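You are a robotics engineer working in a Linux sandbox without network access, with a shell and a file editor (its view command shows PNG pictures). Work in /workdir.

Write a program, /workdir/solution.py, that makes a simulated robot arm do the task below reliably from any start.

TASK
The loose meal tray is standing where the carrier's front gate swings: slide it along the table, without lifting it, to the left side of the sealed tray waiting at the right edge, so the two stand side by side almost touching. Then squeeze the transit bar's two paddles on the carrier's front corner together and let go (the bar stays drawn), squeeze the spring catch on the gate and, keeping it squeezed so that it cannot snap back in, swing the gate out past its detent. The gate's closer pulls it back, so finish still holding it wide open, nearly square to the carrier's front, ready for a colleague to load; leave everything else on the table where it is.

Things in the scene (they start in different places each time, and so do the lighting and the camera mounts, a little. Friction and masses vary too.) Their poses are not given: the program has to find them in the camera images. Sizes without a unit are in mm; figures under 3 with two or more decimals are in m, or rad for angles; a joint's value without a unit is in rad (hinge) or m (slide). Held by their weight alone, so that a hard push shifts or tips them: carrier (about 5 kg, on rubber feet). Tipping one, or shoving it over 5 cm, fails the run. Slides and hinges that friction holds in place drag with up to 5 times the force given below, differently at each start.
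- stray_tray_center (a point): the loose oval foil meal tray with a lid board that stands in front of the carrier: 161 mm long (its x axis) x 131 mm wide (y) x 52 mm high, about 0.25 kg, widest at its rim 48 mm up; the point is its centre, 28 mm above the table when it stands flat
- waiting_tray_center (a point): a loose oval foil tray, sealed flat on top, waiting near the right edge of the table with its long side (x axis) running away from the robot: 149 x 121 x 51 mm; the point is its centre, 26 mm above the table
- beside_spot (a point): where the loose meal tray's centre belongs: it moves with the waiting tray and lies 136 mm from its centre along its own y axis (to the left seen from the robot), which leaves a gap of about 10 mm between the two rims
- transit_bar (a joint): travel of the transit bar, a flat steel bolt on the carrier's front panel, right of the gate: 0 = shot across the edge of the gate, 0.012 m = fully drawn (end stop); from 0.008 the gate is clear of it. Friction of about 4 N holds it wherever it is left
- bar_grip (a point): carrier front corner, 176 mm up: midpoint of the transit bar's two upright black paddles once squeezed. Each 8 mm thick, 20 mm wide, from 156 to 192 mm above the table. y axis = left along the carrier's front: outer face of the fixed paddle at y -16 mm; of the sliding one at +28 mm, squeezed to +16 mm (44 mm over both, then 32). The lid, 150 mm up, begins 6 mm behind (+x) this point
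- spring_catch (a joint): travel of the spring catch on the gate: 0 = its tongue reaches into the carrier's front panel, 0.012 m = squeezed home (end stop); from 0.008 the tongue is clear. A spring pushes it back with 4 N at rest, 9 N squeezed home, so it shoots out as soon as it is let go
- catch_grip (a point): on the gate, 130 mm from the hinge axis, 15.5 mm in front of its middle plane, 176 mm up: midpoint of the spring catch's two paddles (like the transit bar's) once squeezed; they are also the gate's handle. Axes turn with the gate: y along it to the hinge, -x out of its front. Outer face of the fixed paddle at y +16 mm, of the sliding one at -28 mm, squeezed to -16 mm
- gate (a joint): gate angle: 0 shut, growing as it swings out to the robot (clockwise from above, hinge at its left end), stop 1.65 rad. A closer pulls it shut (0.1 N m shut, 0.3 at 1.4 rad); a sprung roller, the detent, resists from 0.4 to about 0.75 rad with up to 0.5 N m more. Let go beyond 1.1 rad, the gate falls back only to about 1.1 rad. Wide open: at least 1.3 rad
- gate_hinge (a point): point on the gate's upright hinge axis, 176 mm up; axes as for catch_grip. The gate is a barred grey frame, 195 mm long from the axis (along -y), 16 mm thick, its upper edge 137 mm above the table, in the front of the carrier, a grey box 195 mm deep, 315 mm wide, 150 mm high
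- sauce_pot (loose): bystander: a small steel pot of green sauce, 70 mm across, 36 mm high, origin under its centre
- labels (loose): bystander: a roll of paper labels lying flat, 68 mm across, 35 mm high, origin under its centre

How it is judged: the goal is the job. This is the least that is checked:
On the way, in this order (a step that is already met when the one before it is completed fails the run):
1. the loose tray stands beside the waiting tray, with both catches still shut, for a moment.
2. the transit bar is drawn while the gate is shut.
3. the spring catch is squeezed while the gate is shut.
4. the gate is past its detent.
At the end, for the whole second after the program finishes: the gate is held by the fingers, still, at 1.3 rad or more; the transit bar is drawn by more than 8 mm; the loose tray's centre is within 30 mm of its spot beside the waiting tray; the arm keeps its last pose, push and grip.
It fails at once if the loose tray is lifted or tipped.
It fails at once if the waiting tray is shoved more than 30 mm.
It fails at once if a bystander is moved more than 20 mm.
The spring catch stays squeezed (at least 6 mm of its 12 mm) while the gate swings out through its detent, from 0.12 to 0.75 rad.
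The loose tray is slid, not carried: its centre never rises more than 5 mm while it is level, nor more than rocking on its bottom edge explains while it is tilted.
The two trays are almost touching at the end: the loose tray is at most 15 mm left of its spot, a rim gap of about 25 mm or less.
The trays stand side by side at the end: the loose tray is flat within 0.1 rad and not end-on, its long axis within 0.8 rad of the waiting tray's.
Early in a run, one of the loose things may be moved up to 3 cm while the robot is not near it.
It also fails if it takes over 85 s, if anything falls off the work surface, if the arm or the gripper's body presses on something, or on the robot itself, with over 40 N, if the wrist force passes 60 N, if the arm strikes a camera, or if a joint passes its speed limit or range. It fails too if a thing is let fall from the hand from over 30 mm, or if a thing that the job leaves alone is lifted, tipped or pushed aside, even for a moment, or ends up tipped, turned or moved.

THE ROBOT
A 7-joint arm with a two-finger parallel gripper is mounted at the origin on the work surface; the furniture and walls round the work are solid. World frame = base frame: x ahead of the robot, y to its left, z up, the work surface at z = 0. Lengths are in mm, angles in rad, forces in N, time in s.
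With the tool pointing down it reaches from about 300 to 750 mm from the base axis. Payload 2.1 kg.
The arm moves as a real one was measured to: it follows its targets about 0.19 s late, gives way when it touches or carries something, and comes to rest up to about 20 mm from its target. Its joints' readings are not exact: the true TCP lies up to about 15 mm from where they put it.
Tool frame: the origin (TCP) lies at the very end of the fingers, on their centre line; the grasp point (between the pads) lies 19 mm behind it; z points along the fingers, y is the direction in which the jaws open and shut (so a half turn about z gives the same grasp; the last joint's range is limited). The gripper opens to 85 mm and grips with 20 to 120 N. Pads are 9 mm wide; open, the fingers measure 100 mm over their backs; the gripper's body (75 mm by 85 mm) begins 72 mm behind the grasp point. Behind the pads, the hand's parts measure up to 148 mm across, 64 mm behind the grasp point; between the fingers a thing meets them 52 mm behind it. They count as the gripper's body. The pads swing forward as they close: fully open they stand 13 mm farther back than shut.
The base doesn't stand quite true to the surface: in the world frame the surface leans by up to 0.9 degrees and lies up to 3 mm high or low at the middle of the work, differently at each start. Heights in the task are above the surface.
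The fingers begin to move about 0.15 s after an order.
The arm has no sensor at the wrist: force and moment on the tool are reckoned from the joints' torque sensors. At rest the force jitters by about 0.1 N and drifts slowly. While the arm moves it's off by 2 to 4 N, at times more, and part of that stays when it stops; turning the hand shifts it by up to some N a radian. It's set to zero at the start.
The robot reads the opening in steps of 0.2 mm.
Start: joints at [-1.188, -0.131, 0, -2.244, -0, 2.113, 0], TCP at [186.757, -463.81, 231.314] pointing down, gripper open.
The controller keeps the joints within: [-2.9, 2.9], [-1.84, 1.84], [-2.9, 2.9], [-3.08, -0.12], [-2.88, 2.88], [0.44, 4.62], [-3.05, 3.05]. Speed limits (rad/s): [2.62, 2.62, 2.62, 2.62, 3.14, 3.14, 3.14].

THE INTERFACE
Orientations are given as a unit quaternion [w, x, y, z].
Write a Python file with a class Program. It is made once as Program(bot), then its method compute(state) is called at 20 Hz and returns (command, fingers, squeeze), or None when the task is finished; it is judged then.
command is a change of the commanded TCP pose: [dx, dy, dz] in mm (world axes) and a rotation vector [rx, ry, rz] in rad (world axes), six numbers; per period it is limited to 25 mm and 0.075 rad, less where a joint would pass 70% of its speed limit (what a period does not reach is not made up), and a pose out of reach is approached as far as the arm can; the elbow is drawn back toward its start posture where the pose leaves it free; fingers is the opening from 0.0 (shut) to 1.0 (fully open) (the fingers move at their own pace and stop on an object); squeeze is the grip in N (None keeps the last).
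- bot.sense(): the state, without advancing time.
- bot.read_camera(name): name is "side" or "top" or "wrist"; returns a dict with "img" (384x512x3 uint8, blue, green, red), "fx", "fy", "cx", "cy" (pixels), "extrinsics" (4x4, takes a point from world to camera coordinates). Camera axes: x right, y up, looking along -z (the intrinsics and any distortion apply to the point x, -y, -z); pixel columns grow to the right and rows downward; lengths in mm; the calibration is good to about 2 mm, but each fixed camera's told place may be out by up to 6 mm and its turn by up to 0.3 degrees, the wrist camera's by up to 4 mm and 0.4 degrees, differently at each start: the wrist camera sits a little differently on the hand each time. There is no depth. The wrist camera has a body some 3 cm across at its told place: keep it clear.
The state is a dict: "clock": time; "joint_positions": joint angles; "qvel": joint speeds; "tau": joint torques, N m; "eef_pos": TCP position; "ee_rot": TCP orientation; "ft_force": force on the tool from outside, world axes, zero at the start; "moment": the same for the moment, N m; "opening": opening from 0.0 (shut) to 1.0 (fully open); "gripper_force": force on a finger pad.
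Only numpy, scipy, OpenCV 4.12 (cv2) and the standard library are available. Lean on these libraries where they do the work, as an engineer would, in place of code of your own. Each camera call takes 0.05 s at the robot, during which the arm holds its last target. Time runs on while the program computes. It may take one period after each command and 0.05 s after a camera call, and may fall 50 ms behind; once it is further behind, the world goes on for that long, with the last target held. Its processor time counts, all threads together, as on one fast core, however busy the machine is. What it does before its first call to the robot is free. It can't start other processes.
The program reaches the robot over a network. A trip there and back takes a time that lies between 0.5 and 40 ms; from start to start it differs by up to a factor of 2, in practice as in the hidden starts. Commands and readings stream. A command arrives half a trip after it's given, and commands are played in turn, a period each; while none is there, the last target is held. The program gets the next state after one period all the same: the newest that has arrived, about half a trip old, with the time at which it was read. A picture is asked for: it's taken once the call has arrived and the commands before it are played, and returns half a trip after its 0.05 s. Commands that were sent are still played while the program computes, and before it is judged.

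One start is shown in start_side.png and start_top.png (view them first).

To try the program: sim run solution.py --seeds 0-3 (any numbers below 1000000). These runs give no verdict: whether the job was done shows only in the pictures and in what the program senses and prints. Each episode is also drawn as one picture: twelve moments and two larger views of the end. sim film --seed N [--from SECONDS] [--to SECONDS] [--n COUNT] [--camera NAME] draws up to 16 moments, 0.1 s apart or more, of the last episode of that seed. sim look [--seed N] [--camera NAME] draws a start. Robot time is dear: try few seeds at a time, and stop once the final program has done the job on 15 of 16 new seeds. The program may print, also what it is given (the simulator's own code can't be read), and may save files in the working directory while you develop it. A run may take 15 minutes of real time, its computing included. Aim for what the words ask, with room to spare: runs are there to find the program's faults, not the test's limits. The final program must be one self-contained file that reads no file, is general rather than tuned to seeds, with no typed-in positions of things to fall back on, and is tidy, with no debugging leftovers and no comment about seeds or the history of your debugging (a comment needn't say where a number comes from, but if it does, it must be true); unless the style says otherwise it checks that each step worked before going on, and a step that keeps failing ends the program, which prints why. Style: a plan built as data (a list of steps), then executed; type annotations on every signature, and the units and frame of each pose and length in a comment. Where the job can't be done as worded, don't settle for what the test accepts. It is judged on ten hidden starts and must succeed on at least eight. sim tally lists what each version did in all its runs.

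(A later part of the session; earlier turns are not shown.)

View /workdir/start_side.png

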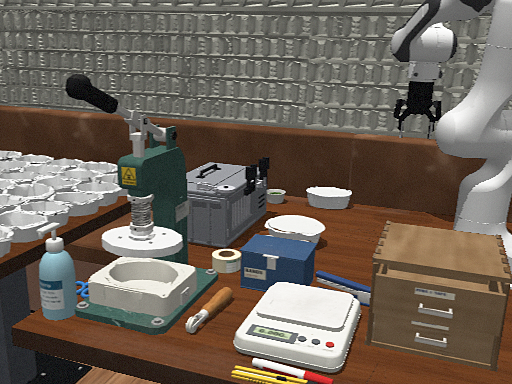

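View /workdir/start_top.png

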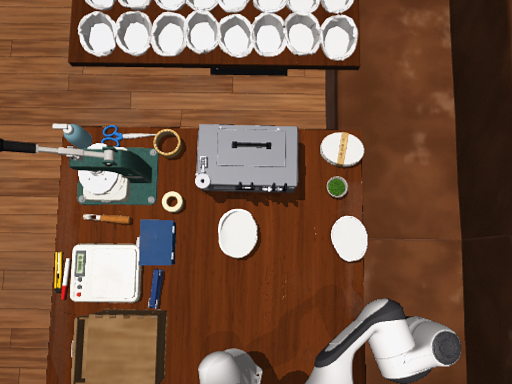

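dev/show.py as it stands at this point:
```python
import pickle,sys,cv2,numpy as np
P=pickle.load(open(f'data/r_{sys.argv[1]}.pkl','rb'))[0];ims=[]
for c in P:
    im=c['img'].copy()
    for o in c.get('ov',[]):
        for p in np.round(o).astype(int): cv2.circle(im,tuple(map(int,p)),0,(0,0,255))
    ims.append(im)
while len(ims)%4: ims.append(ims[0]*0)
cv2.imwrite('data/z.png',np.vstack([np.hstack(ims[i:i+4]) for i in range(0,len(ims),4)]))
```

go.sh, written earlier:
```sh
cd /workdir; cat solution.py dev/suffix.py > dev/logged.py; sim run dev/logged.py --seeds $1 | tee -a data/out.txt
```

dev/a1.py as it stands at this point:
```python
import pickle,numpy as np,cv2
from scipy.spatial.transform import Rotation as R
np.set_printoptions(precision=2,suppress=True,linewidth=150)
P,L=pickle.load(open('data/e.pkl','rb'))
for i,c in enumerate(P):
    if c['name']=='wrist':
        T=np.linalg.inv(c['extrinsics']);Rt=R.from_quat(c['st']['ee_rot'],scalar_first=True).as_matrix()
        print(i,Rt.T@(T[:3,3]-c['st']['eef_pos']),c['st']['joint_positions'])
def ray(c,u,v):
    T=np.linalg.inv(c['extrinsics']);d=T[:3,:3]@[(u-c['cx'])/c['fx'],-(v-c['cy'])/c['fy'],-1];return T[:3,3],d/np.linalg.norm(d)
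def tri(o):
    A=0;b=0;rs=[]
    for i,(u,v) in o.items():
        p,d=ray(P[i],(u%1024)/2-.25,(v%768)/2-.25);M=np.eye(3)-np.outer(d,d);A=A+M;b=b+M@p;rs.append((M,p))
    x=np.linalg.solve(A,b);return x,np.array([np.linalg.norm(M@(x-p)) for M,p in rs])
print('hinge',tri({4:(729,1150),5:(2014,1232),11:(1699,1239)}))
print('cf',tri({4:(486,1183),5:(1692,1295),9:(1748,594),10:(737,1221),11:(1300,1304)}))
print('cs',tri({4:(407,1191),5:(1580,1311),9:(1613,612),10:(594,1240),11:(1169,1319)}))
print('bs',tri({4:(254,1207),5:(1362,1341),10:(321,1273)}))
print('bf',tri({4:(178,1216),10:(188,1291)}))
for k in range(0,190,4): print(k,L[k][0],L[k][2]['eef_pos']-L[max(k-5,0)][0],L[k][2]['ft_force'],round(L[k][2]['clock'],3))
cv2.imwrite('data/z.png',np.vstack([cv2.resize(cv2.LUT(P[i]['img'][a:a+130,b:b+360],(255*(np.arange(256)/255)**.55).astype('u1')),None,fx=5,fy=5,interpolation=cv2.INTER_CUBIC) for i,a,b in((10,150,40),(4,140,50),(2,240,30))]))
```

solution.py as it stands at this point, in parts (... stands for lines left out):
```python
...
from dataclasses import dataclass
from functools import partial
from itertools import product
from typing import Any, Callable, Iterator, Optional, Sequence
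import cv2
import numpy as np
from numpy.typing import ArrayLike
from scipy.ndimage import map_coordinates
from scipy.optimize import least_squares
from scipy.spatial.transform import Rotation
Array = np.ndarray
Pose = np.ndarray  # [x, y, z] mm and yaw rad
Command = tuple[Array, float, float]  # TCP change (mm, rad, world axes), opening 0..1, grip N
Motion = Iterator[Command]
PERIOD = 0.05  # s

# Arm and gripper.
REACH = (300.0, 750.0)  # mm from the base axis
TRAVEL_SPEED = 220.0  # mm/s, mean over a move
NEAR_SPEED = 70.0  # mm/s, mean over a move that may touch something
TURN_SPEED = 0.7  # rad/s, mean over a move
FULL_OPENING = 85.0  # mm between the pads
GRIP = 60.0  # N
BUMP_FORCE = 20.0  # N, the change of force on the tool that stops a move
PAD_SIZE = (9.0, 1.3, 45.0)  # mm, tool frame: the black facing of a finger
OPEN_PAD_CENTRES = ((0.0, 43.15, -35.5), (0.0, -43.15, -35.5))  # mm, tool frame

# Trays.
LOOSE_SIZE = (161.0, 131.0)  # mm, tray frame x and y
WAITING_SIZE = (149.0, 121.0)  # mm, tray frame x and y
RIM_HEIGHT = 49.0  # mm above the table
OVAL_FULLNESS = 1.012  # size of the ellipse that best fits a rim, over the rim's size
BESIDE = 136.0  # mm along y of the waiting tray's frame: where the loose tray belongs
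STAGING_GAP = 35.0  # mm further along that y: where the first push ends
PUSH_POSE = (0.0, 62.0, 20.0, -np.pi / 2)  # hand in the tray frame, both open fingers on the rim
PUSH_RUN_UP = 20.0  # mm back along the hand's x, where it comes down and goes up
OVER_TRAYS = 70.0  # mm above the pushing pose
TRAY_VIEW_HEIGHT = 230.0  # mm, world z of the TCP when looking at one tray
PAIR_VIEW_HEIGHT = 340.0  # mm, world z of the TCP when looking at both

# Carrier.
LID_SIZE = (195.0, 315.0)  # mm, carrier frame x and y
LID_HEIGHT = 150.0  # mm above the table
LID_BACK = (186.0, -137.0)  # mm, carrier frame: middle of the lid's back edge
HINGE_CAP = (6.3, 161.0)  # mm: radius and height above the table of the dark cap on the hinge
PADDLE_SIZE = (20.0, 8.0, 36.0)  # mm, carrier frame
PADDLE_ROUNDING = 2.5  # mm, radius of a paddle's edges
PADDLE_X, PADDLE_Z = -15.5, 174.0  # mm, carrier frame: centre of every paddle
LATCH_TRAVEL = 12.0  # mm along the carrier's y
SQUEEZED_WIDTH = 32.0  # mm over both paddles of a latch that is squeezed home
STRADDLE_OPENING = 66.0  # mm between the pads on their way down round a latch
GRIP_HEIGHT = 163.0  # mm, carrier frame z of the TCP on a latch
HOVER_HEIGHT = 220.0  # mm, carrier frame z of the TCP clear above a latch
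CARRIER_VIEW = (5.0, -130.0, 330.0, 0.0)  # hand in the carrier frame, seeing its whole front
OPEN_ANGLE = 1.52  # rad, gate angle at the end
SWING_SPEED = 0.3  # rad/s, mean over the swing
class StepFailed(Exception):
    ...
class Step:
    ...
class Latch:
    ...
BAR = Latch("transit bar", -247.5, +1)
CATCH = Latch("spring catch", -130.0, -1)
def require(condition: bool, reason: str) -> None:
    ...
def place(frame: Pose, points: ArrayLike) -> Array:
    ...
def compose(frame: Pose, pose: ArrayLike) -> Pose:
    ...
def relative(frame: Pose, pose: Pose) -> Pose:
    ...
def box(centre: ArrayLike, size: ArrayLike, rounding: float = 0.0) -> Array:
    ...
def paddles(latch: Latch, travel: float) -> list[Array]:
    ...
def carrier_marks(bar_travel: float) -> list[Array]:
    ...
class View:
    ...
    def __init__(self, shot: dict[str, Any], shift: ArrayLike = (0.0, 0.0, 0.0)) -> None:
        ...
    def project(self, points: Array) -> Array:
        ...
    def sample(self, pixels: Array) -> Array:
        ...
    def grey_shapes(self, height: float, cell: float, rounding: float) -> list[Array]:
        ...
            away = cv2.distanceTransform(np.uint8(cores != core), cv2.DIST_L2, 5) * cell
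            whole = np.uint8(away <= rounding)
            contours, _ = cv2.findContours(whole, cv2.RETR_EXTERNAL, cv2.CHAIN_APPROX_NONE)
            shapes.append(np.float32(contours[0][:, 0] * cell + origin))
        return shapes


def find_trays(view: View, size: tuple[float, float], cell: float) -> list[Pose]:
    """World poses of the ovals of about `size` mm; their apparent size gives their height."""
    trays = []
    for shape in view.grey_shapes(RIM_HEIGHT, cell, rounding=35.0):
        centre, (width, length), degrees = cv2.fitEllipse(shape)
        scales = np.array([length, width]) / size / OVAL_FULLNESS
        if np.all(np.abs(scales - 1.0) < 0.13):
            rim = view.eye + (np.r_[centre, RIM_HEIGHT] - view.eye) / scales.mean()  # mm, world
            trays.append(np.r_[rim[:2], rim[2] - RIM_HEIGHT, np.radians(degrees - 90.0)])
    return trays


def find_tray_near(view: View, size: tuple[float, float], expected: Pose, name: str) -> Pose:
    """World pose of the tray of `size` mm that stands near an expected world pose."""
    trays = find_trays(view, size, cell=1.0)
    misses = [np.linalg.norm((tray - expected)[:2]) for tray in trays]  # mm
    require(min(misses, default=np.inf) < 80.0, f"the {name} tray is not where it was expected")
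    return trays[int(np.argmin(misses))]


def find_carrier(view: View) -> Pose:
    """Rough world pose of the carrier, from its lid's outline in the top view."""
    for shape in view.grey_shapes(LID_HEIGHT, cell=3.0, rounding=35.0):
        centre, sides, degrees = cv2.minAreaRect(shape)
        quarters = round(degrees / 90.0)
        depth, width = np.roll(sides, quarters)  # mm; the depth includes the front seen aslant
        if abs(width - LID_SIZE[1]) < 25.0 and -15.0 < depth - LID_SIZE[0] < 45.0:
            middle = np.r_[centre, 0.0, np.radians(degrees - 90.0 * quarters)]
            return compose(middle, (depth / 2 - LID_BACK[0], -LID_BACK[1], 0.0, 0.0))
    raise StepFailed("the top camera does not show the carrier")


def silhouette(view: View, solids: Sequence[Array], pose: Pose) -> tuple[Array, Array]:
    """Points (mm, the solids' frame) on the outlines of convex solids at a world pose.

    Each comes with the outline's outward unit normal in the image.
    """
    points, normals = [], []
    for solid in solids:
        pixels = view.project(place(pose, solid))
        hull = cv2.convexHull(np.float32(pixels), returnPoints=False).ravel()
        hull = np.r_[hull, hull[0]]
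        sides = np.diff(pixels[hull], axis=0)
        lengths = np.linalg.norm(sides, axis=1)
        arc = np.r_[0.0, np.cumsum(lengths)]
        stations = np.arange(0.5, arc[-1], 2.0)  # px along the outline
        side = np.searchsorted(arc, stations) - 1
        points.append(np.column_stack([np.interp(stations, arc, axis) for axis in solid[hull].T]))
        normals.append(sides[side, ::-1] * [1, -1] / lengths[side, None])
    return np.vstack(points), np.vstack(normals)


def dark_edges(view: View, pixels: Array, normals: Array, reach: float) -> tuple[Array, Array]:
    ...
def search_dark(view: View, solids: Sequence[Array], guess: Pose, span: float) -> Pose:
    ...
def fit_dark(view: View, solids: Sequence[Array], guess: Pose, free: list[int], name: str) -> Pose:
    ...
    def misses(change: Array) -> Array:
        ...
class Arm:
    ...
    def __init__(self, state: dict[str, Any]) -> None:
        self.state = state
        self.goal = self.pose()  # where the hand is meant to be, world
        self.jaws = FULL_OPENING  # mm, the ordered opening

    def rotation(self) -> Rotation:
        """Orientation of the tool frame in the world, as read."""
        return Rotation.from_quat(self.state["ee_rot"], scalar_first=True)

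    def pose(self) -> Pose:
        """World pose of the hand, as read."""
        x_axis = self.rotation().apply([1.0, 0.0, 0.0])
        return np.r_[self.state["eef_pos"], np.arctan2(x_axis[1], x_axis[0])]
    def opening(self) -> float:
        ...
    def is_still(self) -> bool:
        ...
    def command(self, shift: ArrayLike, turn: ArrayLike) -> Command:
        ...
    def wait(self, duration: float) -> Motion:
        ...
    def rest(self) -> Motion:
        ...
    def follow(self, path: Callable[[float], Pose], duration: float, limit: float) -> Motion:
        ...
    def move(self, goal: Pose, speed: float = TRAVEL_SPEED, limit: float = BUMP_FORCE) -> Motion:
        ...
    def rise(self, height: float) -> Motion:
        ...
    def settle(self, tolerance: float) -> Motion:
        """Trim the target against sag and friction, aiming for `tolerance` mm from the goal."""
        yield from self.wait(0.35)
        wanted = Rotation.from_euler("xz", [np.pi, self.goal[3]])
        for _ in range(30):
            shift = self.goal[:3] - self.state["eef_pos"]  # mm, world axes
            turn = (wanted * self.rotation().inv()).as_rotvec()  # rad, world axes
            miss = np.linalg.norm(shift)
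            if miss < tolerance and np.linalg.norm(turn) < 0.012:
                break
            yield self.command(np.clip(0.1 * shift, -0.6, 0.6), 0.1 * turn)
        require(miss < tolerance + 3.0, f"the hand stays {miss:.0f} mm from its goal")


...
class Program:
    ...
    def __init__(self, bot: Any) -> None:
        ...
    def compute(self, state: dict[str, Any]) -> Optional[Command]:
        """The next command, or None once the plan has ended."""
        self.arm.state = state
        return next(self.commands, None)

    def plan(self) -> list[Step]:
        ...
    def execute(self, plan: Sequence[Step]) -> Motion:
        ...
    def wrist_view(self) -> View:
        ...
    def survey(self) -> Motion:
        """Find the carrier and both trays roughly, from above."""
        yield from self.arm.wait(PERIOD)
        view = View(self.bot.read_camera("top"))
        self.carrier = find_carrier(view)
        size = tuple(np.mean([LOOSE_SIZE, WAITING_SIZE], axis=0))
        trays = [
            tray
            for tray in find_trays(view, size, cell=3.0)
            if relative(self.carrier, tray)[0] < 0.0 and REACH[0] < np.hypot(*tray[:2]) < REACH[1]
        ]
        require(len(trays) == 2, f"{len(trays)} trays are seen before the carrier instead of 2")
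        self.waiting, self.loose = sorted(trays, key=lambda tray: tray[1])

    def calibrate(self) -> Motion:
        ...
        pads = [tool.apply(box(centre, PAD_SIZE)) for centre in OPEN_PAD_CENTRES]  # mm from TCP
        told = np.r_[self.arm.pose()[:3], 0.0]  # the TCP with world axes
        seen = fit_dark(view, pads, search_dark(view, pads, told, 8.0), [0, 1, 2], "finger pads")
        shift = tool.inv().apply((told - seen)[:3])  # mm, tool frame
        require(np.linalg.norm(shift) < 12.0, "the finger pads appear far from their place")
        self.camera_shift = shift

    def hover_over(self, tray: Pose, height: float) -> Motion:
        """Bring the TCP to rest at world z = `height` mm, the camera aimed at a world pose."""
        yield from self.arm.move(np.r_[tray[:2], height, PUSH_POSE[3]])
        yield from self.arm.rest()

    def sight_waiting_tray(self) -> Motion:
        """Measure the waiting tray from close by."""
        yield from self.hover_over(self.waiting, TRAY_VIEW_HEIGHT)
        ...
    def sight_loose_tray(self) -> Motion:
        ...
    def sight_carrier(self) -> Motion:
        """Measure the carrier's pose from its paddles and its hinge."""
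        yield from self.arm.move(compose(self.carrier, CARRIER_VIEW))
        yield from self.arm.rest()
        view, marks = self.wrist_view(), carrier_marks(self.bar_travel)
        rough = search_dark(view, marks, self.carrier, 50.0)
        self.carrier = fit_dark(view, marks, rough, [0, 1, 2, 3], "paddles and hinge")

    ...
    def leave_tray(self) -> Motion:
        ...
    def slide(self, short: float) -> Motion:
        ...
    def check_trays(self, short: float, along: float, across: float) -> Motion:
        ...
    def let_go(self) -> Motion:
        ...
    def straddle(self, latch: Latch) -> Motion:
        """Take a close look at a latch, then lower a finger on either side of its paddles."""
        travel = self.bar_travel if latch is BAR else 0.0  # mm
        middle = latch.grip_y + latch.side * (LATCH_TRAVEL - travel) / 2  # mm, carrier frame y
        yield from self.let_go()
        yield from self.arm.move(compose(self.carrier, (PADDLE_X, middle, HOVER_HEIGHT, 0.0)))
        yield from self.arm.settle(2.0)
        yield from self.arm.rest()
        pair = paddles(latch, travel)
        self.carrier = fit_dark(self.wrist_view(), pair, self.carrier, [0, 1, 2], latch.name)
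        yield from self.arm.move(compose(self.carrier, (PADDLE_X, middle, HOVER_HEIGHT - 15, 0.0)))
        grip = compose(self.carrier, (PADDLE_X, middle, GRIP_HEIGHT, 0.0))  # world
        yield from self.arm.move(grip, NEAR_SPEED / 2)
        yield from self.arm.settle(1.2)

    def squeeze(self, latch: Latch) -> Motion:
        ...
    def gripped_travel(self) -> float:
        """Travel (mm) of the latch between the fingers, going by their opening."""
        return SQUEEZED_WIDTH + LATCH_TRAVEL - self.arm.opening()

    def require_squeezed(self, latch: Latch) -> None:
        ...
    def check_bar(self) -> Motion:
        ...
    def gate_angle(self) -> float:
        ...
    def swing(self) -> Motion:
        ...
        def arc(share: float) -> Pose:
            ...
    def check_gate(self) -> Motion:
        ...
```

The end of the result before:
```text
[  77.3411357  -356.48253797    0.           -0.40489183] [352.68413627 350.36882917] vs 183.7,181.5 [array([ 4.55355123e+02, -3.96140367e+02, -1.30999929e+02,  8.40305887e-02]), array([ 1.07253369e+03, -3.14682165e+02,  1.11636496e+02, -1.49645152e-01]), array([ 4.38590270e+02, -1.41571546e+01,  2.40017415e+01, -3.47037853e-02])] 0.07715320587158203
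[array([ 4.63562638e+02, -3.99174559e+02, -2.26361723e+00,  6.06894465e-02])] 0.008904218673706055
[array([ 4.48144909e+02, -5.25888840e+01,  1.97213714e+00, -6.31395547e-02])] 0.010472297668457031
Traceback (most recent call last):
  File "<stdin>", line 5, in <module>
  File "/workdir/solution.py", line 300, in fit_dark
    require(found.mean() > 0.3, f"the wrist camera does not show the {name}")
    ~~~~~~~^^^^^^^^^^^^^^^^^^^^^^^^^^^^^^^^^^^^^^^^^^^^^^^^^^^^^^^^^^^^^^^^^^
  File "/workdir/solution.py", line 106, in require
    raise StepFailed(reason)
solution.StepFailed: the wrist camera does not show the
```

```bash
cd /workdir; python3 - <<'E'
s=open('solution.py').read()
a=s.index('def find_trays(');b=s.index('def find_carrier(')
s=s[:a]+'''def find_trays(view: View, size: ArrayLike, cell: float) -> list[tuple[Pose, float]]:
    """Ovals of about `size` mm: each one's world pose if it stood at z = 0, and its scale there."""
    trays = []
    for shape in view.grey_shapes(RIM_HEIGHT, cell, rounding=35.0):
        centre, (width, length), degrees = cv2.fitEllipse(shape)
        scales = np.array([length, width]) / size / OVAL_FULLNESS
        if np.all(np.abs(scales - 1.0) < 0.15):
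            trays.append((np.r_[centre, 0.0, np.radians(degrees - 90.0)], scales.mean()))
    return trays


def find_tray_near(view: View, size: ArrayLike, expected: Pose, name: str) -> Pose:
    """World pose of the tray of `size` mm near a world pose; its scale gives its distance."""
    trays = find_trays(view, size, cell=1.0)
    misses = [np.linalg.norm((tray - expected)[:2]) for tray, _ in trays]  # mm
    require(min(misses, default=np.inf) < 90.0, f"the {name} tray is not where it was expected")
    tray, scale = trays[int(np.argmin(misses))]
    rim = view.eye + (np.r_[tray[:2], RIM_HEIGHT] - view.eye) / scale  # mm, world
    return np.r_[rim[:2], rim[2] - RIM_HEIGHT, tray[3]]


'''+s[b:]
s=s.replace('''        if abs(width - LID_SIZE[1]) < 25.0 and -15.0''','''        boxy = cv2.contourArea(shape) > 0.88 * depth * width
        if boxy and abs(width - LID_SIZE[1]) < 25.0 and -15.0''')
s=s.replace('''        size = tuple(np.mean([LOOSE_SIZE, WAITING_SIZE], axis=0))
''','').replace("for tray in find_trays(view, size, cell=3.0)","for tray, _ in find_trays(view, WAITING_SIZE, cell=3.0)")
open('solution.py','w').write(s)
import pickle,time,numpy as np,solution as S,cv2
np.set_printoptions(precision=3,suppress=True)
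P,L=pickle.load(open('data/e.pkl','rb'))
t=time.time();v=S.View(P[0]);c=S.find_carrier(v);print(c,v.project(S.place(c,[0,0,161])),'vs 183.7,181.5',S.find_trays(v,S.WAITING_SIZE,3.),time.time()-t)
for h in v.grey_shapes(150,3,35): r=cv2.minAreaRect(h);print(np.r_[r],cv2.contourArea(h)/np.prod(r[1]))
t=time.time();v=S.View(P[4]);m=S.carrier_marks(0);r=S.search_dark(v,m,c,50);print(r,S.fit_dark(v,m,r,[0,1,2,3],''),time.time()-t)
E
```

```text
[584.67  136.87    0.      0.142] [183.733 181.999] vs 183.7,181.5 [(array([ 449.934, -370.404,    0.   ,    0.084]), np.float64(0.9603310881089313)), (array([439.422, -13.392,   0.   ,  -0.035]), np.float64(1.0570205383480555))] 0.07475471496582031
[  95.309 -513.235  297.409  215.474   66.801] 0.7028365870598231
[ 445.275 -351.649  108.     135.      90.   ] 0.808641975308642
[1076.775 -314.149  129.     150.      90.   ] 0.7897673862939422
[  31.275 -293.149   93.      93.      90.   ] 0.8137356854738728
[1086.815   12.775  573.112  164.047   89.484] 0.7512164366050659
[681.705  12.341 215.102 318.198   8.13 ] 0.9179485429468693
[ 40.275  14.351 186.    105.     90.   ] 0.8029954262913289
[436.275 -17.149 117.    147.     90.   ] 0.8199895151867909
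[1081.298  397.891  149.112  251.516    2.936] 0.7872373015616599
[314.775 395.351 210.    174.     90.   ] 0.9552955665024631
[580.275 413.351 162.     99.     90.   ] 0.8754208754208754
[604.67  114.37    0.      0.142] [606.299 116.081   5.485   0.121] 0.0680232048034668
```

```bash
cd /workdir; sed -i 's/> 0.88 \* depth \* width/> 0.84 * depth * width/' solution.py; bash dev/go.sh 1
```

```text
seed 1: ran (59.78 s)
  peaks (forces smoothed over 0.04 s; joint_speed as a share of its limit): {'wrist_N': 9.19, 'joint_speed': 0.36}
  printed:
    0.0 survey dF=0.0 [584.26 136.44   0.     0.14] [439.51 -13.09   0.    -0.04] [ 449.93 -370.4     0.      0.08]
    2.9 sight_waiting_tray dF=3.4 [ 453.71 -398.85   -2.39    0.08]
        fit finger pads [ 444.02 -371.62  228.34    0.  ] d [0.13 0.96 2.01 0.  ] 98%
    3.0 calibrate dF=0.0 [-1.81 -3.48  2.04]
    6.2 sight_loose_tray dF=4.6 [443.94 -50.29   1.44  -0.03]
    15.1 slide dF=5.2 err [  5.88  -7.45 -33.87   0.02] open 85.0 F [-0.63 -0.41 -1.13]
        chk True the tray is -6 mm ahead and -13 mm left of its place, turned 0.04 rad
    18.0 check_trays dF=3.5 [ 440.17 -242.69   -4.98    0.11] [ 456.22 -400.24   -4.7     0.07] [ 4.2  74.66 20.   -1.6 ]
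    27.2 slide dF=4.0 err [  2.87  -8.16 -31.37   0.02] open 85.0 F [-1.41  0.15 -0.79]
        chk True the tray is -2 mm ahead and -3 mm left of its place, turned 0.08 rad
    30.0 check_trays dF=2.9 [ 445.41 -267.26   -4.97    0.14] [ 456.26 -399.93   -5.42    0.07] [11.8  74.05 20.   -1.67]
        fit paddles and hinge [603.63 121.42   3.33   0.12] d [ 4.37 -0.02  3.33 -0.02] 85%
    34.1 sight_carrier dF=4.5 err [-0.11 -3.   -5.97 -0.01] open 85.0 F [ 1.29  4.36 -0.49]
        fit transit bar [604.68 124.32  -1.64   0.12] d [ 1.05  2.9  -4.97  0.  ] 74%
    39.9 straddle dF=4.7 err [-0.11  0.3  -0.82  0.  ] open 65.9 F [0.48 4.12 0.81]
        chk False the fingers are 28.6 mm apart on the transit bar
    Trying again to draw the transit bar: the fingers are 28.6 mm apart on the transit bar.
        fit transit bar [601.84 125.11   4.52   0.12] d [-2.84  0.78  6.16  0.  ] 80%
    48.7 straddle dF=7.2 err [-0.9   0.39  0.35 -0.  ] open 65.9 F [0.71 4.77 0.79]
        chk False the fingers are 28.4 mm apart on the transit bar
    Trying again to draw the transit bar: the fingers are 28.4 mm apart on the transit bar.
        fit transit bar [601.66 124.96   5.07   0.12] d [-0.18 -0.15  0.54  0.  ] 81%
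    56.7 straddle dF=5.6 err [-0.55  0.46  0.74 -0.  ] open 65.9 F [1.16 4.16 0.51]
        chk False the fingers are 28.4 mm apart on the transit bar
    Stopped, could not draw the transit bar: the fingers are 28.4 mm apart on the transit bar.
    log 88a3a
seed 1 drawn, picture: /workdir/pics/film_3_1.png
1 run
```

```bash
cd /workdir; python3 dev/show.py 88a3a; cat > dev/tr.py <<'E'
import pickle,sys,numpy as np
from scipy.spatial.transform import Rotation as R
np.set_printoptions(precision=1,suppress=True,linewidth=170,floatmode='fixed')
L=pickle.load(open(f'data/r_{sys.argv[1]}.pkl','rb'))[1]
a,b,k=map(float,sys.argv[2:5])
for n,g,s,c in [l for l in L if a<=l[2]['clock']<=b][::int(k)]:
    e=(R.from_quat(s['ee_rot'],scalar_first=True)*R.from_euler('xz',[np.pi,g[3]]).inv()).as_rotvec()*1000
    print(f"{s['clock']:.2f} {n}",g[:3],s['eef_pos']-g[:3],e.round().astype(int),'F',s['ft_force'],round(s['opening']*85,1),round(s['gripper_force'],1))
E
python3 dev/tr.py 88a3a 6 15 4;python3 dev/tr.py 88a3a 35 43 3
```

View /workdir/data/z.png

```text
6.04 sight_loose_tray [439.5 -13.1 230.0] [-3.1 -1.5 -0.5] [14 23  8] F [-1.3 -0.7  0.1] 85.0 0.0
6.33 slide [439.9 -10.5 222.1] [-3.8 -4.1  7.7] [14 22 10] F [-2.1  0.1 -0.4] 85.0 0.0
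6.53 slide [442.6   6.6 169.1] [ -6.1 -20.4  58.7] [14 18 20] F [ 0.1 -0.2  1.2] 85.0 0.0
6.73 slide [445.7  26.0 108.9] [ -6.8 -30.2  89.0] [12  4 23] F [-1.0 -0.6  2.4] 85.0 0.0
6.93 slide [446.6  31.7  91.4] [ -7.6 -17.3  44.4] [ 7  8 15] F [-0.0  0.5  0.8] 85.0 0.0
7.13 slide [446.6  31.7  91.4] [-9.3 -4.1  0.9] [10 25  9] F [-1.0  0.5  0.1] 85.0 0.0
7.33 slide [446.6  31.7  91.4] [-8.6 -2.5 -5.1] [12 27  7] F [-1.4  0.1  1.2] 85.0 0.0
7.53 slide [446.6  31.7  91.4] [-6.3 -2.7 -3.8] [10 22  5] F [-2.0  0.4  0.0] 85.0 0.0
7.73 slide [446.6  31.7  91.4] [-3.8 -1.6 -2.7] [ 6 13  3] F [-0.6  0.1  0.3] 85.0 0.0
7.93 slide [446.6  31.7  87.6] [-1.7 -0.4  2.3] [2 6 2] F [-1.3 -1.1 -0.3] 85.0 0.0
8.13 slide [446.6  31.7  72.3] [-0.4 -0.1 18.2] [0 2 1] F [-0.9  0.2  0.5] 85.0 0.0
8.33 slide [446.6  31.7  51.0] [ 1.5 -0.8 36.0] [-3 -6  0] F [0.1 0.1 1.4] 85.0 0.0
8.53 slide [446.6  31.7  31.7] [ 0.8 -1.3 37.6] [-4 -8  0] F [-1.8  0.3  1.2] 85.0 0.0
8.73 slide [446.6  31.7  21.9] [-0.2 -1.4 25.1] [-4 -5  0] F [0.2 0.5 0.7] 85.0 0.0
8.93 slide [446.6  31.7  21.4] [-1.0 -1.4  9.5] [-3 -1 -1] F [-0.5  0.1 -0.7] 85.0 0.0
9.13 slide [446.6  31.7  21.4] [-1.5 -1.2  4.8] [-2  0 -1] F [-0.2 -1.0  1.3] 85.0 0.0
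9.33 slide [446.6  31.7  21.4] [-1.2 -1.2  4.9] [-3 -1  0] F [-0.5  0.3  1.5] 85.0 0.0
9.53 slide [446.6  31.7  21.4] [-0.9 -1.2  4.9] [-4 -2  1] F [-0.6  0.1  1.3] 85.0 0.0
9.73 slide [446.6  31.7  21.4] [-0.7 -1.0  4.2] [-4 -3  1] F [-0.7  0.7  2.2] 85.0 0.0
9.93 slide [446.6  31.7  21.4] [-1.0 -0.9  2.2] [-4 -2  1] F [-1.7  0.0  0.7] 85.0 0.0
10.13 slide [446.5  29.3  21.4] [-1.3  1.5  0.4] [-5 -1  0] F [-0.0 -0.3  1.7] 85.0 0.0
10.33 slide [446.1  22.2  21.3] [-0.9  7.5 -0.1] [-5 -1 -6] F [-0.4  0.7  0.7] 85.0 0.0
10.53 slide [445.4  10.8  21.0] [-0.0 14.4  0.1] [ -6  -1 -21] F [-1.5  2.6 -0.3] 85.0 0.0
10.73 slide [444.6  -4.4  20.7] [ 1.2 22.0  0.3] [ -8  -1 -28] F [0.1 2.2 0.4] 85.0 0.5
10.93 slide [443.5 -22.7  20.4] [ 2.6 28.6  0.6] [-11  -1 -27] F [-0.7  2.3 -0.2] 85.0 0.5
11.13 slide [442.4 -43.1  20.0] [ 3.7 31.1  1.0] [-12  -1 -28] F [-0.8  2.0 -0.5] 85.0 0.5
11.33 slide [441.1 -64.7  19.6] [ 4.1 32.4  1.4] [-11  -1 -30] F [-0.0  2.5  1.5] 85.0 0.5
11.53 slide [439.9 -86.5  19.2] [ 3.7 33.4  1.8] [-10  -1 -30] F [-0.4  1.8  1.0] 85.0 0.6
11.73 slide [ 438.7 -107.3   18.8] [ 2.2 33.2  2.2] [ -9  -2 -29] F [ 0.6  3.0 -0.1] 85.0 0.7
11.93 slide [ 437.7 -126.2   18.4] [ 1.0 31.7  2.6] [ -8  -4 -28] F [-0.6  2.2  2.0] 85.0 0.7
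12.13 slide [ 436.7 -142.2   18.1] [ 1.0 28.6  2.7] [ -7  -6 -26] F [-0.2  2.5  1.5] 85.0 0.7
12.33 slide [ 436.0 -154.6   17.8] [ 1.5 24.4  2.8] [ -7  -8 -23] F [0.2 2.2 1.9] 85.0 0.8
12.53 slide [ 435.6 -162.8   17.7] [ 1.5 19.2  2.3] [ -7 -10 -20] F [-0.2  2.8  1.6] 85.0 0.6
12.73 slide [ 435.4 -166.4   17.6] [ 1.6 13.2  1.6] [ -7 -11 -16] F [-0.6  2.7  2.3] 85.0 0.6
12.93 slide [ 435.4 -166.6   17.6] [1.6 8.1 1.2] [ -8 -11 -13] F [0.0 2.9 1.2] 85.0 0.6
13.13 slide [ 435.4 -166.6   17.6] [1.7 6.9 1.0] [ -8 -11 -12] F [-0.3  2.0  1.9] 85.0 0.6
13.33 slide [ 435.4 -166.6   17.6] [1.7 6.8 1.0] [ -8 -11 -12] F [-0.3  2.2  1.9] 85.0 0.6
13.53 slide [ 435.4 -166.6   17.6] [1.6 4.8 0.9] [ -8 -11  -9] F [0.2 2.7 1.6] 85.0 0.7
13.73 slide [ 435.4 -166.6   17.6] [1.4 1.0 0.5] [ -8 -11  -5] F [-0.6  3.6  0.9] 85.0 0.6
13.93 slide [ 435.3 -166.1   17.6] [ 1.2 -1.9 -0.3] [-7 -9 -2] F [-0.8  3.1  0.1] 85.0 0.6
14.13 slide [ 434.6 -156.6   17.6] [  1.7 -11.5  -0.7] [-5 -5  0] F [-0.3  2.2  0.9] 85.0 0.3
14.33 slide [ 433.8 -147.1   17.6] [  2.7 -18.0  -1.8] [-3 -3  5] F [-0.8 -0.7  0.9] 85.0 0.0
14.53 slide [ 433.8 -146.6   26.4] [  4.7 -11.0 -11.3] [ 0 -3 19] F [ 0.2  0.1 -0.1] 85.0 0.0
14.73 slide [ 433.8 -146.6   56.8] [  4.5  -8.0 -41.7] [ 2  0 22] F [ 0.2 -0.9  0.2] 85.0 0.0
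14.93 slide [ 433.8 -146.6   83.6] [  3.6  -7.2 -54.2] [ 6  7 21] F [-0.9 -0.1 -2.1] 85.0 0.0
35.04 straddle [ 617.6 -120.2  223.3] [-3.6 -5.3 -3.2] [-12  40 -11] F [ 1.9  3.3 -1.4] 65.9 0.0
35.19 straddle [ 617.6 -120.2  223.3] [-2.8 -8.6 -8.2] [-12  41 -10] F [1.0 5.1 1.8] 65.9 0.0
35.34 straddle [ 617.6 -120.2  223.3] [-1.9 -6.9 -7.6] [-13  39  -7] F [ 0.8  3.6 -0.0] 65.9 0.0
35.49 straddle [ 617.6 -120.2  223.3] [-0.5 -6.4 -7.1] [-13  35  -6] F [ 0.7  4.3 -0.5] 65.9 0.0
35.64 straddle [ 617.6 -120.2  223.3] [ 1.9 -5.7 -5.2] [-11  25  -5] F [ 1.3  4.1 -0.1] 65.9 0.0
35.79 straddle [ 617.6 -120.2  223.3] [ 3.9 -4.5 -2.4] [-8 15 -3] F [-0.0  3.9 -0.1] 65.9 0.0
35.94 straddle [ 617.6 -120.2  223.3] [ 4.1 -2.8 -0.5] [-4  7 -2] F [1.5 3.6 0.1] 65.9 0.0
36.09 straddle [ 617.6 -120.2  223.3] [ 3.0 -1.4  0.5] [-2  3 -1] F [ 0.9  4.4 -1.8] 65.9 0.0
36.24 straddle [ 617.6 -120.2  223.3] [ 1.6 -0.5  0.8] [-1  1  0] F [ 0.9  4.5 -0.6] 65.9 0.0
36.39 straddle [ 617.6 -120.2  223.3] [ 0.3 -0.0  0.6] [0 0 0] F [ 2.2  3.4 -0.1] 65.9 0.0
36.54 straddle [ 617.6 -120.2  223.3] [-0.4  0.2  0.5] [ 0 -1  0] F [ 2.3  3.6 -1.1] 65.9 0.0
36.78 straddle [ 617.8 -119.6  219.2] [-0.8 -0.3  4.5] [ 0 -1  1] F [ 2.8  3.1 -0.8] 65.9 0.0
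36.93 straddle [ 618.3 -118.3  210.3] [-1.2 -1.6 12.9] [ 0 -1  0] F [2.9 3.1 0.8] 65.9 0.0
37.08 straddle [ 618.6 -117.3  203.9] [-1.9 -1.9 15.6] [ 0 -3  1] F [0.7 4.3 1.8] 65.9 0.0
37.23 straddle [ 618.6 -117.3  202.6] [-3.4 -0.4 10.1] [ 0 -4  3] F [1.1 3.6 0.1] 65.9 0.0
37.38 straddle [ 618.6 -117.3  199.0] [-4.8  0.9  8.9] [ 1 -3  5] F [ 1.8  5.0 -0.2] 65.9 0.0
37.53 straddle [ 618.6 -117.3  192.9] [-5.1  1.1 13.2] [ 0 -4  5] F [1.6 4.2 1.6] 65.9 0.0
37.68 straddle [ 618.6 -117.3  185.1] [-5.4  1.1 18.3] [ 0 -5  5] F [1.8 4.6 1.0] 65.9 0.0
37.83 straddle [ 618.6 -117.3  176.9] [-5.7  1.2 20.7] [ 0 -6  5] F [1.3 5.1 1.1] 65.9 0.0
37.98 straddle [ 618.6 -117.3  169.6] [-5.9  1.3 19.9] [ 0 -6  5] F [1.4 4.3 0.8] 65.9 0.0
38.13 straddle [ 618.6 -117.3  164.2] [-5.9  1.3 16.6] [ 0 -5  5] F [1.5 4.9 1.6] 65.9 0.0
38.28 straddle [ 618.6 -117.3  161.5] [-5.9  1.4 11.8] [ 1 -4  5] F [3.3 3.7 1.2] 65.9 0.0
38.43 straddle [ 618.6 -117.3  161.4] [-5.9  1.4  7.0] [ 1 -4  5] F [1.5 2.6 0.5] 65.9 0.0
38.58 straddle [ 618.6 -117.3  161.4] [-5.9  1.4  5.0] [ 1 -4  5] F [1.3 4.9 0.9] 65.9 0.0
38.73 straddle [ 618.6 -117.3  161.4] [-5.8  1.4  5.0] [ 1 -5  5] F [1.5 5.2 1.8] 65.9 0.0
38.88 straddle [ 618.6 -117.3  161.4] [-5.7  1.4  5.0] [ 1 -5  5] F [1.6 5.1 1.6] 65.9 0.0
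39.03 straddle [ 618.6 -117.3  161.4] [-5.7  1.3  4.7] [ 1 -5  5] F [1.4 5.1 2.0] 65.9 0.0
39.18 straddle [ 618.6 -117.3  161.4] [-5.7  1.3  3.4] [ 1 -4  5] F [1.1 4.9 2.0] 65.9 0.0
39.33 straddle [ 618.6 -117.3  161.4] [-5.6  1.3  1.2] [ 1 -2  5] F [1.6 4.6 1.3] 65.9 0.0
39.48 straddle [ 618.6 -117.3  161.4] [-5.4  1.3 -0.7] [ 2 -1  5] F [0.5 5.0 1.1] 65.9 0.0
39.63 straddle [ 618.6 -117.3  161.4] [-4.1  1.1 -1.3] [ 2 -1  5] F [1.0 4.4 1.4] 65.9 0.0
39.78 straddle [ 618.6 -117.3  161.4] [-2.1  0.7 -1.1] [ 1 -4  5] F [ 0.4  4.9 -0.6] 65.9 0.0
39.93 squeeze [ 618.6 -117.3  161.4] [-0.1  0.3 -0.8] [ 1 -6  5] F [0.5 4.1 0.8] 65.9 0.0
40.08 squeeze [ 618.6 -117.3  161.4] [ 1.3  0.0 -0.7] [ 1 -7  5] F [0.3 3.3 0.3] 65.9 0.0
40.23 squeeze [ 618.6 -117.3  161.4] [ 2.0 -0.1 -0.7] [ 0 -8  5] F [-0.4  4.8  0.9] 50.2 0.0
40.38 squeeze [ 618.7 -117.8  161.4] [ 2.2  1.1 -0.7] [ 1 -8  5] F [-0.4  5.2  0.3] 47.1 0.0
40.53 squeeze [ 619.0 -120.2  161.4] [ 1.9  3.5 -0.7] [ 1 -8  5] F [-1.2  9.5  3.9] 45.6 3.2
40.68 squeeze [ 619.3 -122.7  161.4] [2.6 1.8 1.1] [ -1 -11  -1] F [-1.7  6.6  3.0] 28.6 62.7
40.83 squeeze [ 619.4 -123.2  161.4] [2.5 2.5 1.1] [ -1 -11  -1] F [-2.5  5.3  2.2] 28.6 62.9
40.98 squeeze [ 619.4 -123.2  161.4] [2.5 2.5 1.1] [ -1 -11  -1] F [-2.3  5.3  2.3] 28.6 62.8
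41.13 squeeze [ 619.4 -123.2  161.4] [2.5 2.5 1.1] [ -1 -11  -1] F [-2.3  5.3  2.2] 28.6 62.8
41.28 squeeze [ 619.4 -123.2  161.4] [2.5 2.5 1.1] [ -1 -11  -1] F [-2.2  5.4  2.3] 28.6 62.8
41.43 squeeze [ 619.4 -123.2  161.4] [2.5 2.5 1.1] [ -1 -11  -1] F [-2.4  5.4  2.3] 28.6 62.8
41.58 squeeze [ 619.4 -123.2  161.4] [2.5 2.5 1.1] [ -1 -11  -1] F [-2.4  5.4  2.4] 28.6 62.8
41.73 straddle [ 619.4 -123.2  161.4] [2.5 2.5 1.1] [ -1 -11  -1] F [-2.4  5.3  2.4] 28.6 62.8
41.88 straddle [ 619.4 -123.2  161.4] [2.5 2.5 1.1] [ -1 -11  -1] F [-2.4  5.3  2.4] 28.6 62.8
42.03 straddle [ 619.4 -123.2  161.4] [ 2.5  2.9 -0.1] [ 0 -9 -1] F [ 1.1  5.6 -0.2] 44.5 0.0
42.18 straddle [ 619.4 -123.2  161.4] [ 2.7  2.9 -1.0] [ 0 -8 -1] F [1.1 4.3 1.2] 65.5 0.0
42.33 straddle [ 619.4 -123.2  161.4] [ 2.9  2.9 -1.0] [ 0 -8 -1] F [1.0 4.4 0.8] 65.9 0.0
42.48 straddle [ 619.4 -123.2  165.9] [ 3.0  2.8 -5.4] [ 0 -8 -1] F [0.7 4.8 0.6] 65.9 0.0
42.63 straddle [ 619.4 -123.2  185.8] [  3.3   2.8 -25.0] [ 0 -9 -1] F [0.2 5.0 0.3] 65.9 0.0
42.78 straddle [ 619.4 -123.2  208.5] [  6.7   2.1 -43.0] [ -1 -15  -1] F [ 1.1  2.0 -1.3] 65.9 0.0
42.93 straddle [ 619.4 -123.2  218.4] [ 10.2   1.4 -37.7] [ -1 -15  -1] F [ 1.5  4.0 -1.2] 65.9 0.0
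```

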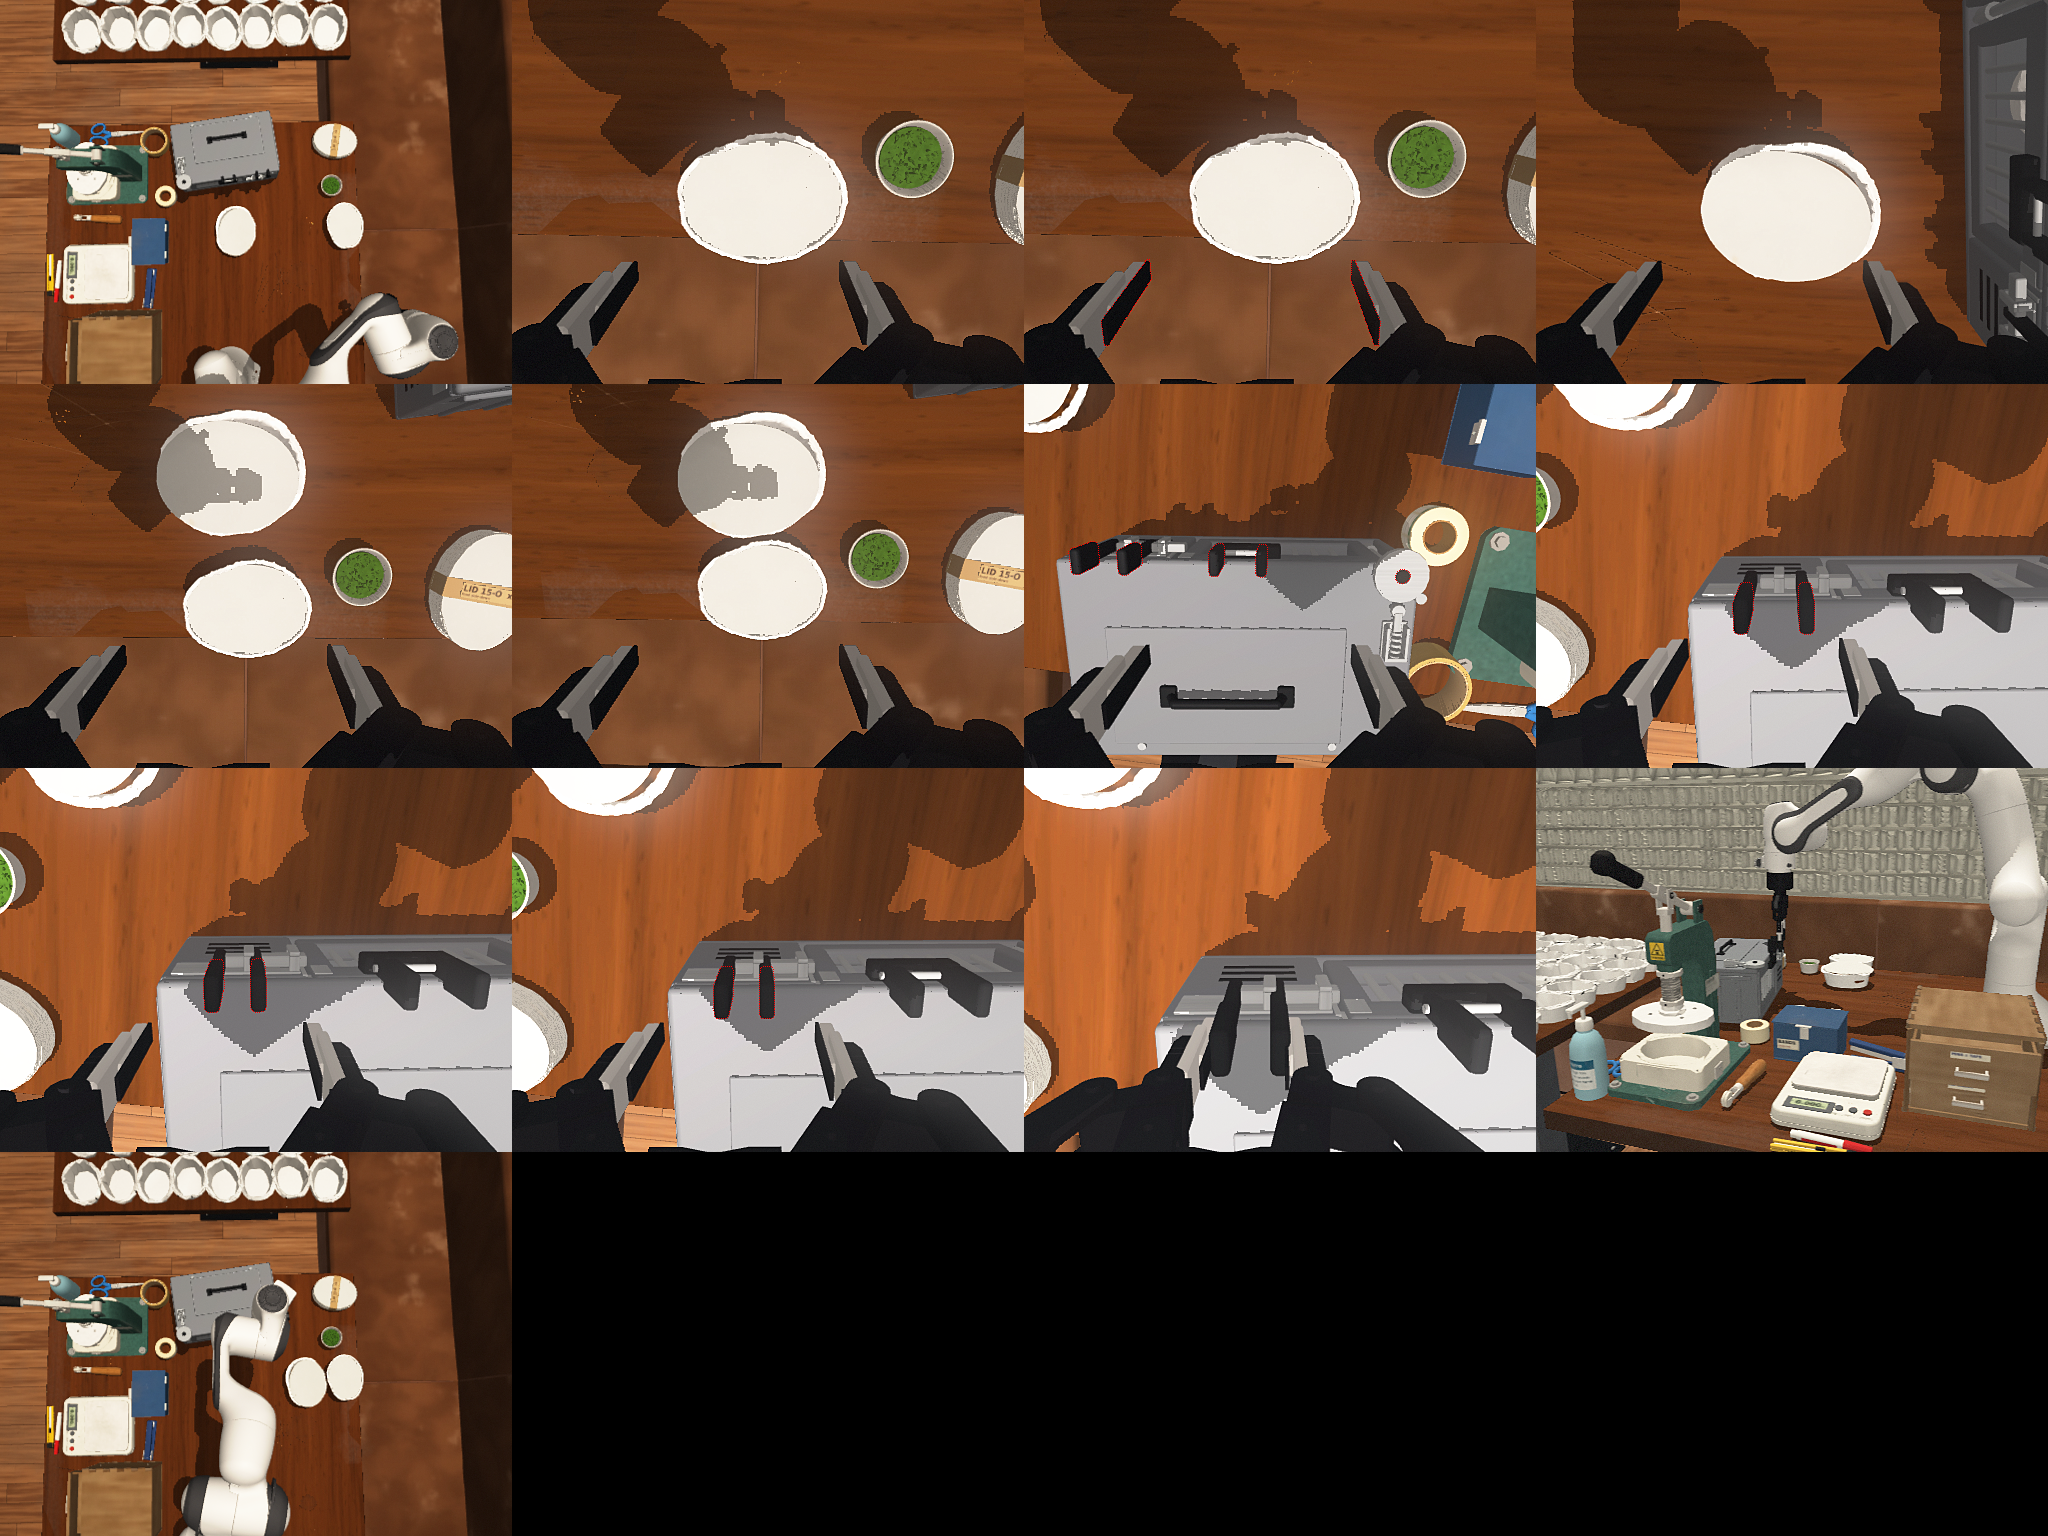

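```bash
cd /workdir; python3 - <<'E'
s=open('solution.py').read()
def rep(a,b):
    global s
    assert s.count(a)==1,(a,s.count(a)); s=s.replace(a,b)
rep("GRIP = 60.0  # N\n","GRIP = 60.0  # N\nFINGER_GIVE = 3.5  # mm by which the opening reads less than the thing held with that grip\nLAG = 0.25  # s for which the hand runs on after its target has stopped\n")
rep("LATCH_TRAVEL - self.arm.opening()","LATCH_TRAVEL - FINGER_GIVE - self.arm.opening()")
rep("(0.0, 62.0, 20.0,","(0.0, 68.0, 20.0,"); rep("PUSH_RUN_UP = 20.0","PUSH_RUN_UP = 25.0")
rep('''TRAY_VIEW_HEIGHT = 230.0  # mm, world z of the TCP when looking at one tray
PAIR_VIEW_HEIGHT = 340.0  # mm, world z of the TCP when looking at both
''','''TRAY_VIEW = (15.0, -15.0, 280.0)  # mm, world axes: from a tray to the TCP that looks at it
PAIR_VIEW = (15.0, 10.0, 350.0)  # mm, world axes: the same from midway between both trays
''')
rep('''    def hover_over(self, tray: Pose, height: float) -> Motion:
        """Bring the TCP to rest at world z = `height` mm, the camera aimed at a world pose."""
        yield from self.arm.move(np.r_[tray[:2], height, PUSH_POSE[3]])''','''    def hover_over(self, tray: Pose, offset: ArrayLike) -> Motion:
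        """Bring the TCP to rest at an `offset` (mm, world axes) from a world pose."""
        yield from self.arm.move(np.r_[tray[:3] + offset, PUSH_POSE[3]])''')
s=s.replace("_VIEW_HEIGHT","_VIEW")
rep('''            shift = self.goal[:3] - self.state["eef_pos"]  # mm, world axes''','''            shift = self.goal[:3] - self.state["eef_pos"] - LAG * self.velocity  # mm, world axes''')
rep('''        self.jaws = FULL_OPENING  # mm, the ordered opening
''','''        self.jaws = FULL_OPENING  # mm, the ordered opening
        self.velocity = np.zeros(3)  # mm/s of the TCP, world axes

    def update(self, state: dict[str, Any]) -> None:
        """Take in the newest reading."""
        elapsed = state["clock"] - self.state["clock"]
        if elapsed > 0.0:
            self.velocity = (state["eef_pos"] - self.state["eef_pos"]) / elapsed
        self.state = state
''')
rep("self.arm.state = state","self.arm.update(state)")
rep("np.clip(0.1 * shift, -0.6, 0.6)","np.clip(0.14 * shift, -0.8, 0.8)")
rep('''        pair = paddles(latch, travel)
        self.carrier = fit_dark(self.wrist_view(), pair, self.carrier, [0, 1, 2], latch.name)
''','''        view, marks = self.wrist_view(), carrier_marks(self.bar_travel)
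        rough = search_dark(view, marks, self.carrier, 15.0)
        self.carrier = fit_dark(view, marks, rough, [0, 1, 2], latch.name)
''')
rep('''    Each comes with the outline's outward unit normal in the image.''','''    Only those within the picture are given, each with the outline's outward unit normal there.''')
rep('''    return np.vstack(points), np.vstack(normals)''','''    points, normals = np.vstack(points), np.vstack(normals)
    pixels = view.project(place(pose, points))
    inside = np.all((pixels > 0) & (pixels < view.brightness.shape[::-1]), axis=1)
    require(inside.sum() > 20, "what the wrist camera should see is outside its picture")
    return points[inside], normals[inside]''')
open('solution.py','w').write(s)
import pickle,numpy as np,solution as S
from scipy.spatial.transform import Rotation as R
np.set_printoptions(precision=2,suppress=True)
P,L,c,sh=pickle.load(open('data/r_88a3a.pkl','rb'))
for i,t in((7,0),(8,12),(9,12)):
    v=S.View(P[i],R.from_quat(P[i]['st']['ee_rot'],scalar_first=True).apply(sh));m=S.carrier_marks(t);f=S.fit_dark(v,m,S.search_dark(v,m,c,15),[0,1,2],'')
    print(f,[S.relative(f,S.fit_dark(v,[p],f,[0,1],''))[:2] for p in m[:4]])
E
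bash dev/go.sh 2
```

```text
[603.55 124.29  -0.34   0.12] [array([0.64, 0.12]), array([ 0.47, -0.24]), array([-0.28,  0.13]), array([ 0.04, -0.19])]
[603.48 124.75  -0.78   0.12] [array([ 0.72, -0.16]), array([0.53, 0.56]), array([-0.19,  0.05]), array([ 0.18, -0.32])]
[603.63 124.54  -0.75   0.12] [array([ 0.74, -0.16]), array([0.58, 0.63]), array([-0.21,  0.07]), array([ 0.09, -0.31])]
seed 2: ran (58.03 s)
  peaks (forces smoothed over 0.04 s; joint_speed as a share of its limit): {'wrist_N': 12.25, 'joint_speed': 0.33}
  printed:
    0.0 survey dF=0.0 [611.45  95.48   0.    -0.04] [455.37   7.2    0.    -0.32] [ 449.09 -359.06    0.      0.01]
    3.0 sight_waiting_tray dF=3.2 [ 447.53 -381.79  -11.74   -0.03]
        fit finger pads [ 461.49 -376.84  276.54    0.  ] d [0.09 0.95 0.74 0.  ] 99%
    3.1 calibrate dF=0.0 [-3.05 -0.33  0.74]
    6.3 sight_loose_tray dF=3.5 [462.07  -5.46  -3.69  -0.32]
    15.0 slide dF=5.7 err [  7.71  -7.28 -29.39   0.02] open 85.0 F [-1.03 -1.33 -1.55]
        chk True the tray is -5 mm ahead and -6 mm left of its place, turned 0.18 rad
    17.9 check_trays dF=3.2 [ 450.   -216.43   -8.61    0.13] [ 447.79 -381.01  -11.68   -0.05] [17.54 75.29 20.   -1.74]
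    26.5 slide dF=4.3 err [  3.02  -4.6  -32.92   0.02] open 85.0 F [-0.48 -1.68 -2.08]
        chk True the tray is 1 mm ahead and 4 mm left of its place, turned 0.10 rad
    29.4 check_trays dF=3.6 [ 452.88 -241.59   -8.21    0.07] [ 447.25 -380.98  -12.04   -0.04] [27.92 68.51 20.   -1.87]
        fit paddles and hinge [630.76 112.83  -0.04  -0.08] d [ 9.32 -0.15 -0.04 -0.04] 73%
    33.2 sight_carrier dF=3.4 err [-0.62  0.26 -7.41 -0.02] open 85.0 F [-1.56  0.61  0.06]
        fit transit bar [630.88 115.4    0.72  -0.08] d [-1.39 -0.42  0.76  0.  ] 69%
    38.5 straddle dF=4.5 err [-3.99 -0.72 -0.76  0.  ] open 65.9 F [-0.79 -0.34  0.72]
    40.0 squeeze dF=8.0 err [ 1.13  0.82  2.55 -0.  ] open 28.6 F [-4.73 -0.15  3.3 ]
        fit drawn transit bar [631.33 115.53   0.72  -0.08] d [0.45 0.13 0.   0.  ] 70%
        fit drawn transit bar [630.87 116.06   0.72  -0.08] d [-0.    0.66  0.    0.  ] 92%
        chk True the bar is drawn by only 11.5 mm
    41.6 check_bar dF=8.1 err [10.03 -0.17 -1.57 -0.  ] open 65.9 F [ 0.36  0.32 -1.41]
        fit spring catch [629.89 114.77   2.23  -0.08] d [-0.98  0.12  1.51  0.  ] 55%
    48.2 straddle dF=3.6 err [-1.77  0.    0.36 -0.  ] open 65.9 F [-0.04  0.88  0.28]
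    49.7 squeeze dF=8.0 err [-0.46  1.16  2.25  0.01] open 29.0 F [-3.1   2.12  2.85]
    54.8 swing dF=10.1 err [-5.22 -5.1   3.17  0.03] open 28.8 F [-8.21 -2.09  1.84]
        chk True the gate stands at 1.49 rad
    56.5 check_gate dF=2.0 err [-5.08 -3.3   3.18  0.02] open 28.8 F [-6.87 -2.32  2.23]
    Done: the trays are side by side, the bar is drawn and the gate is held open.
    log 97a6a
seed 2 drawn, picture: /workdir/pics/film_4_2.png
1 run
```

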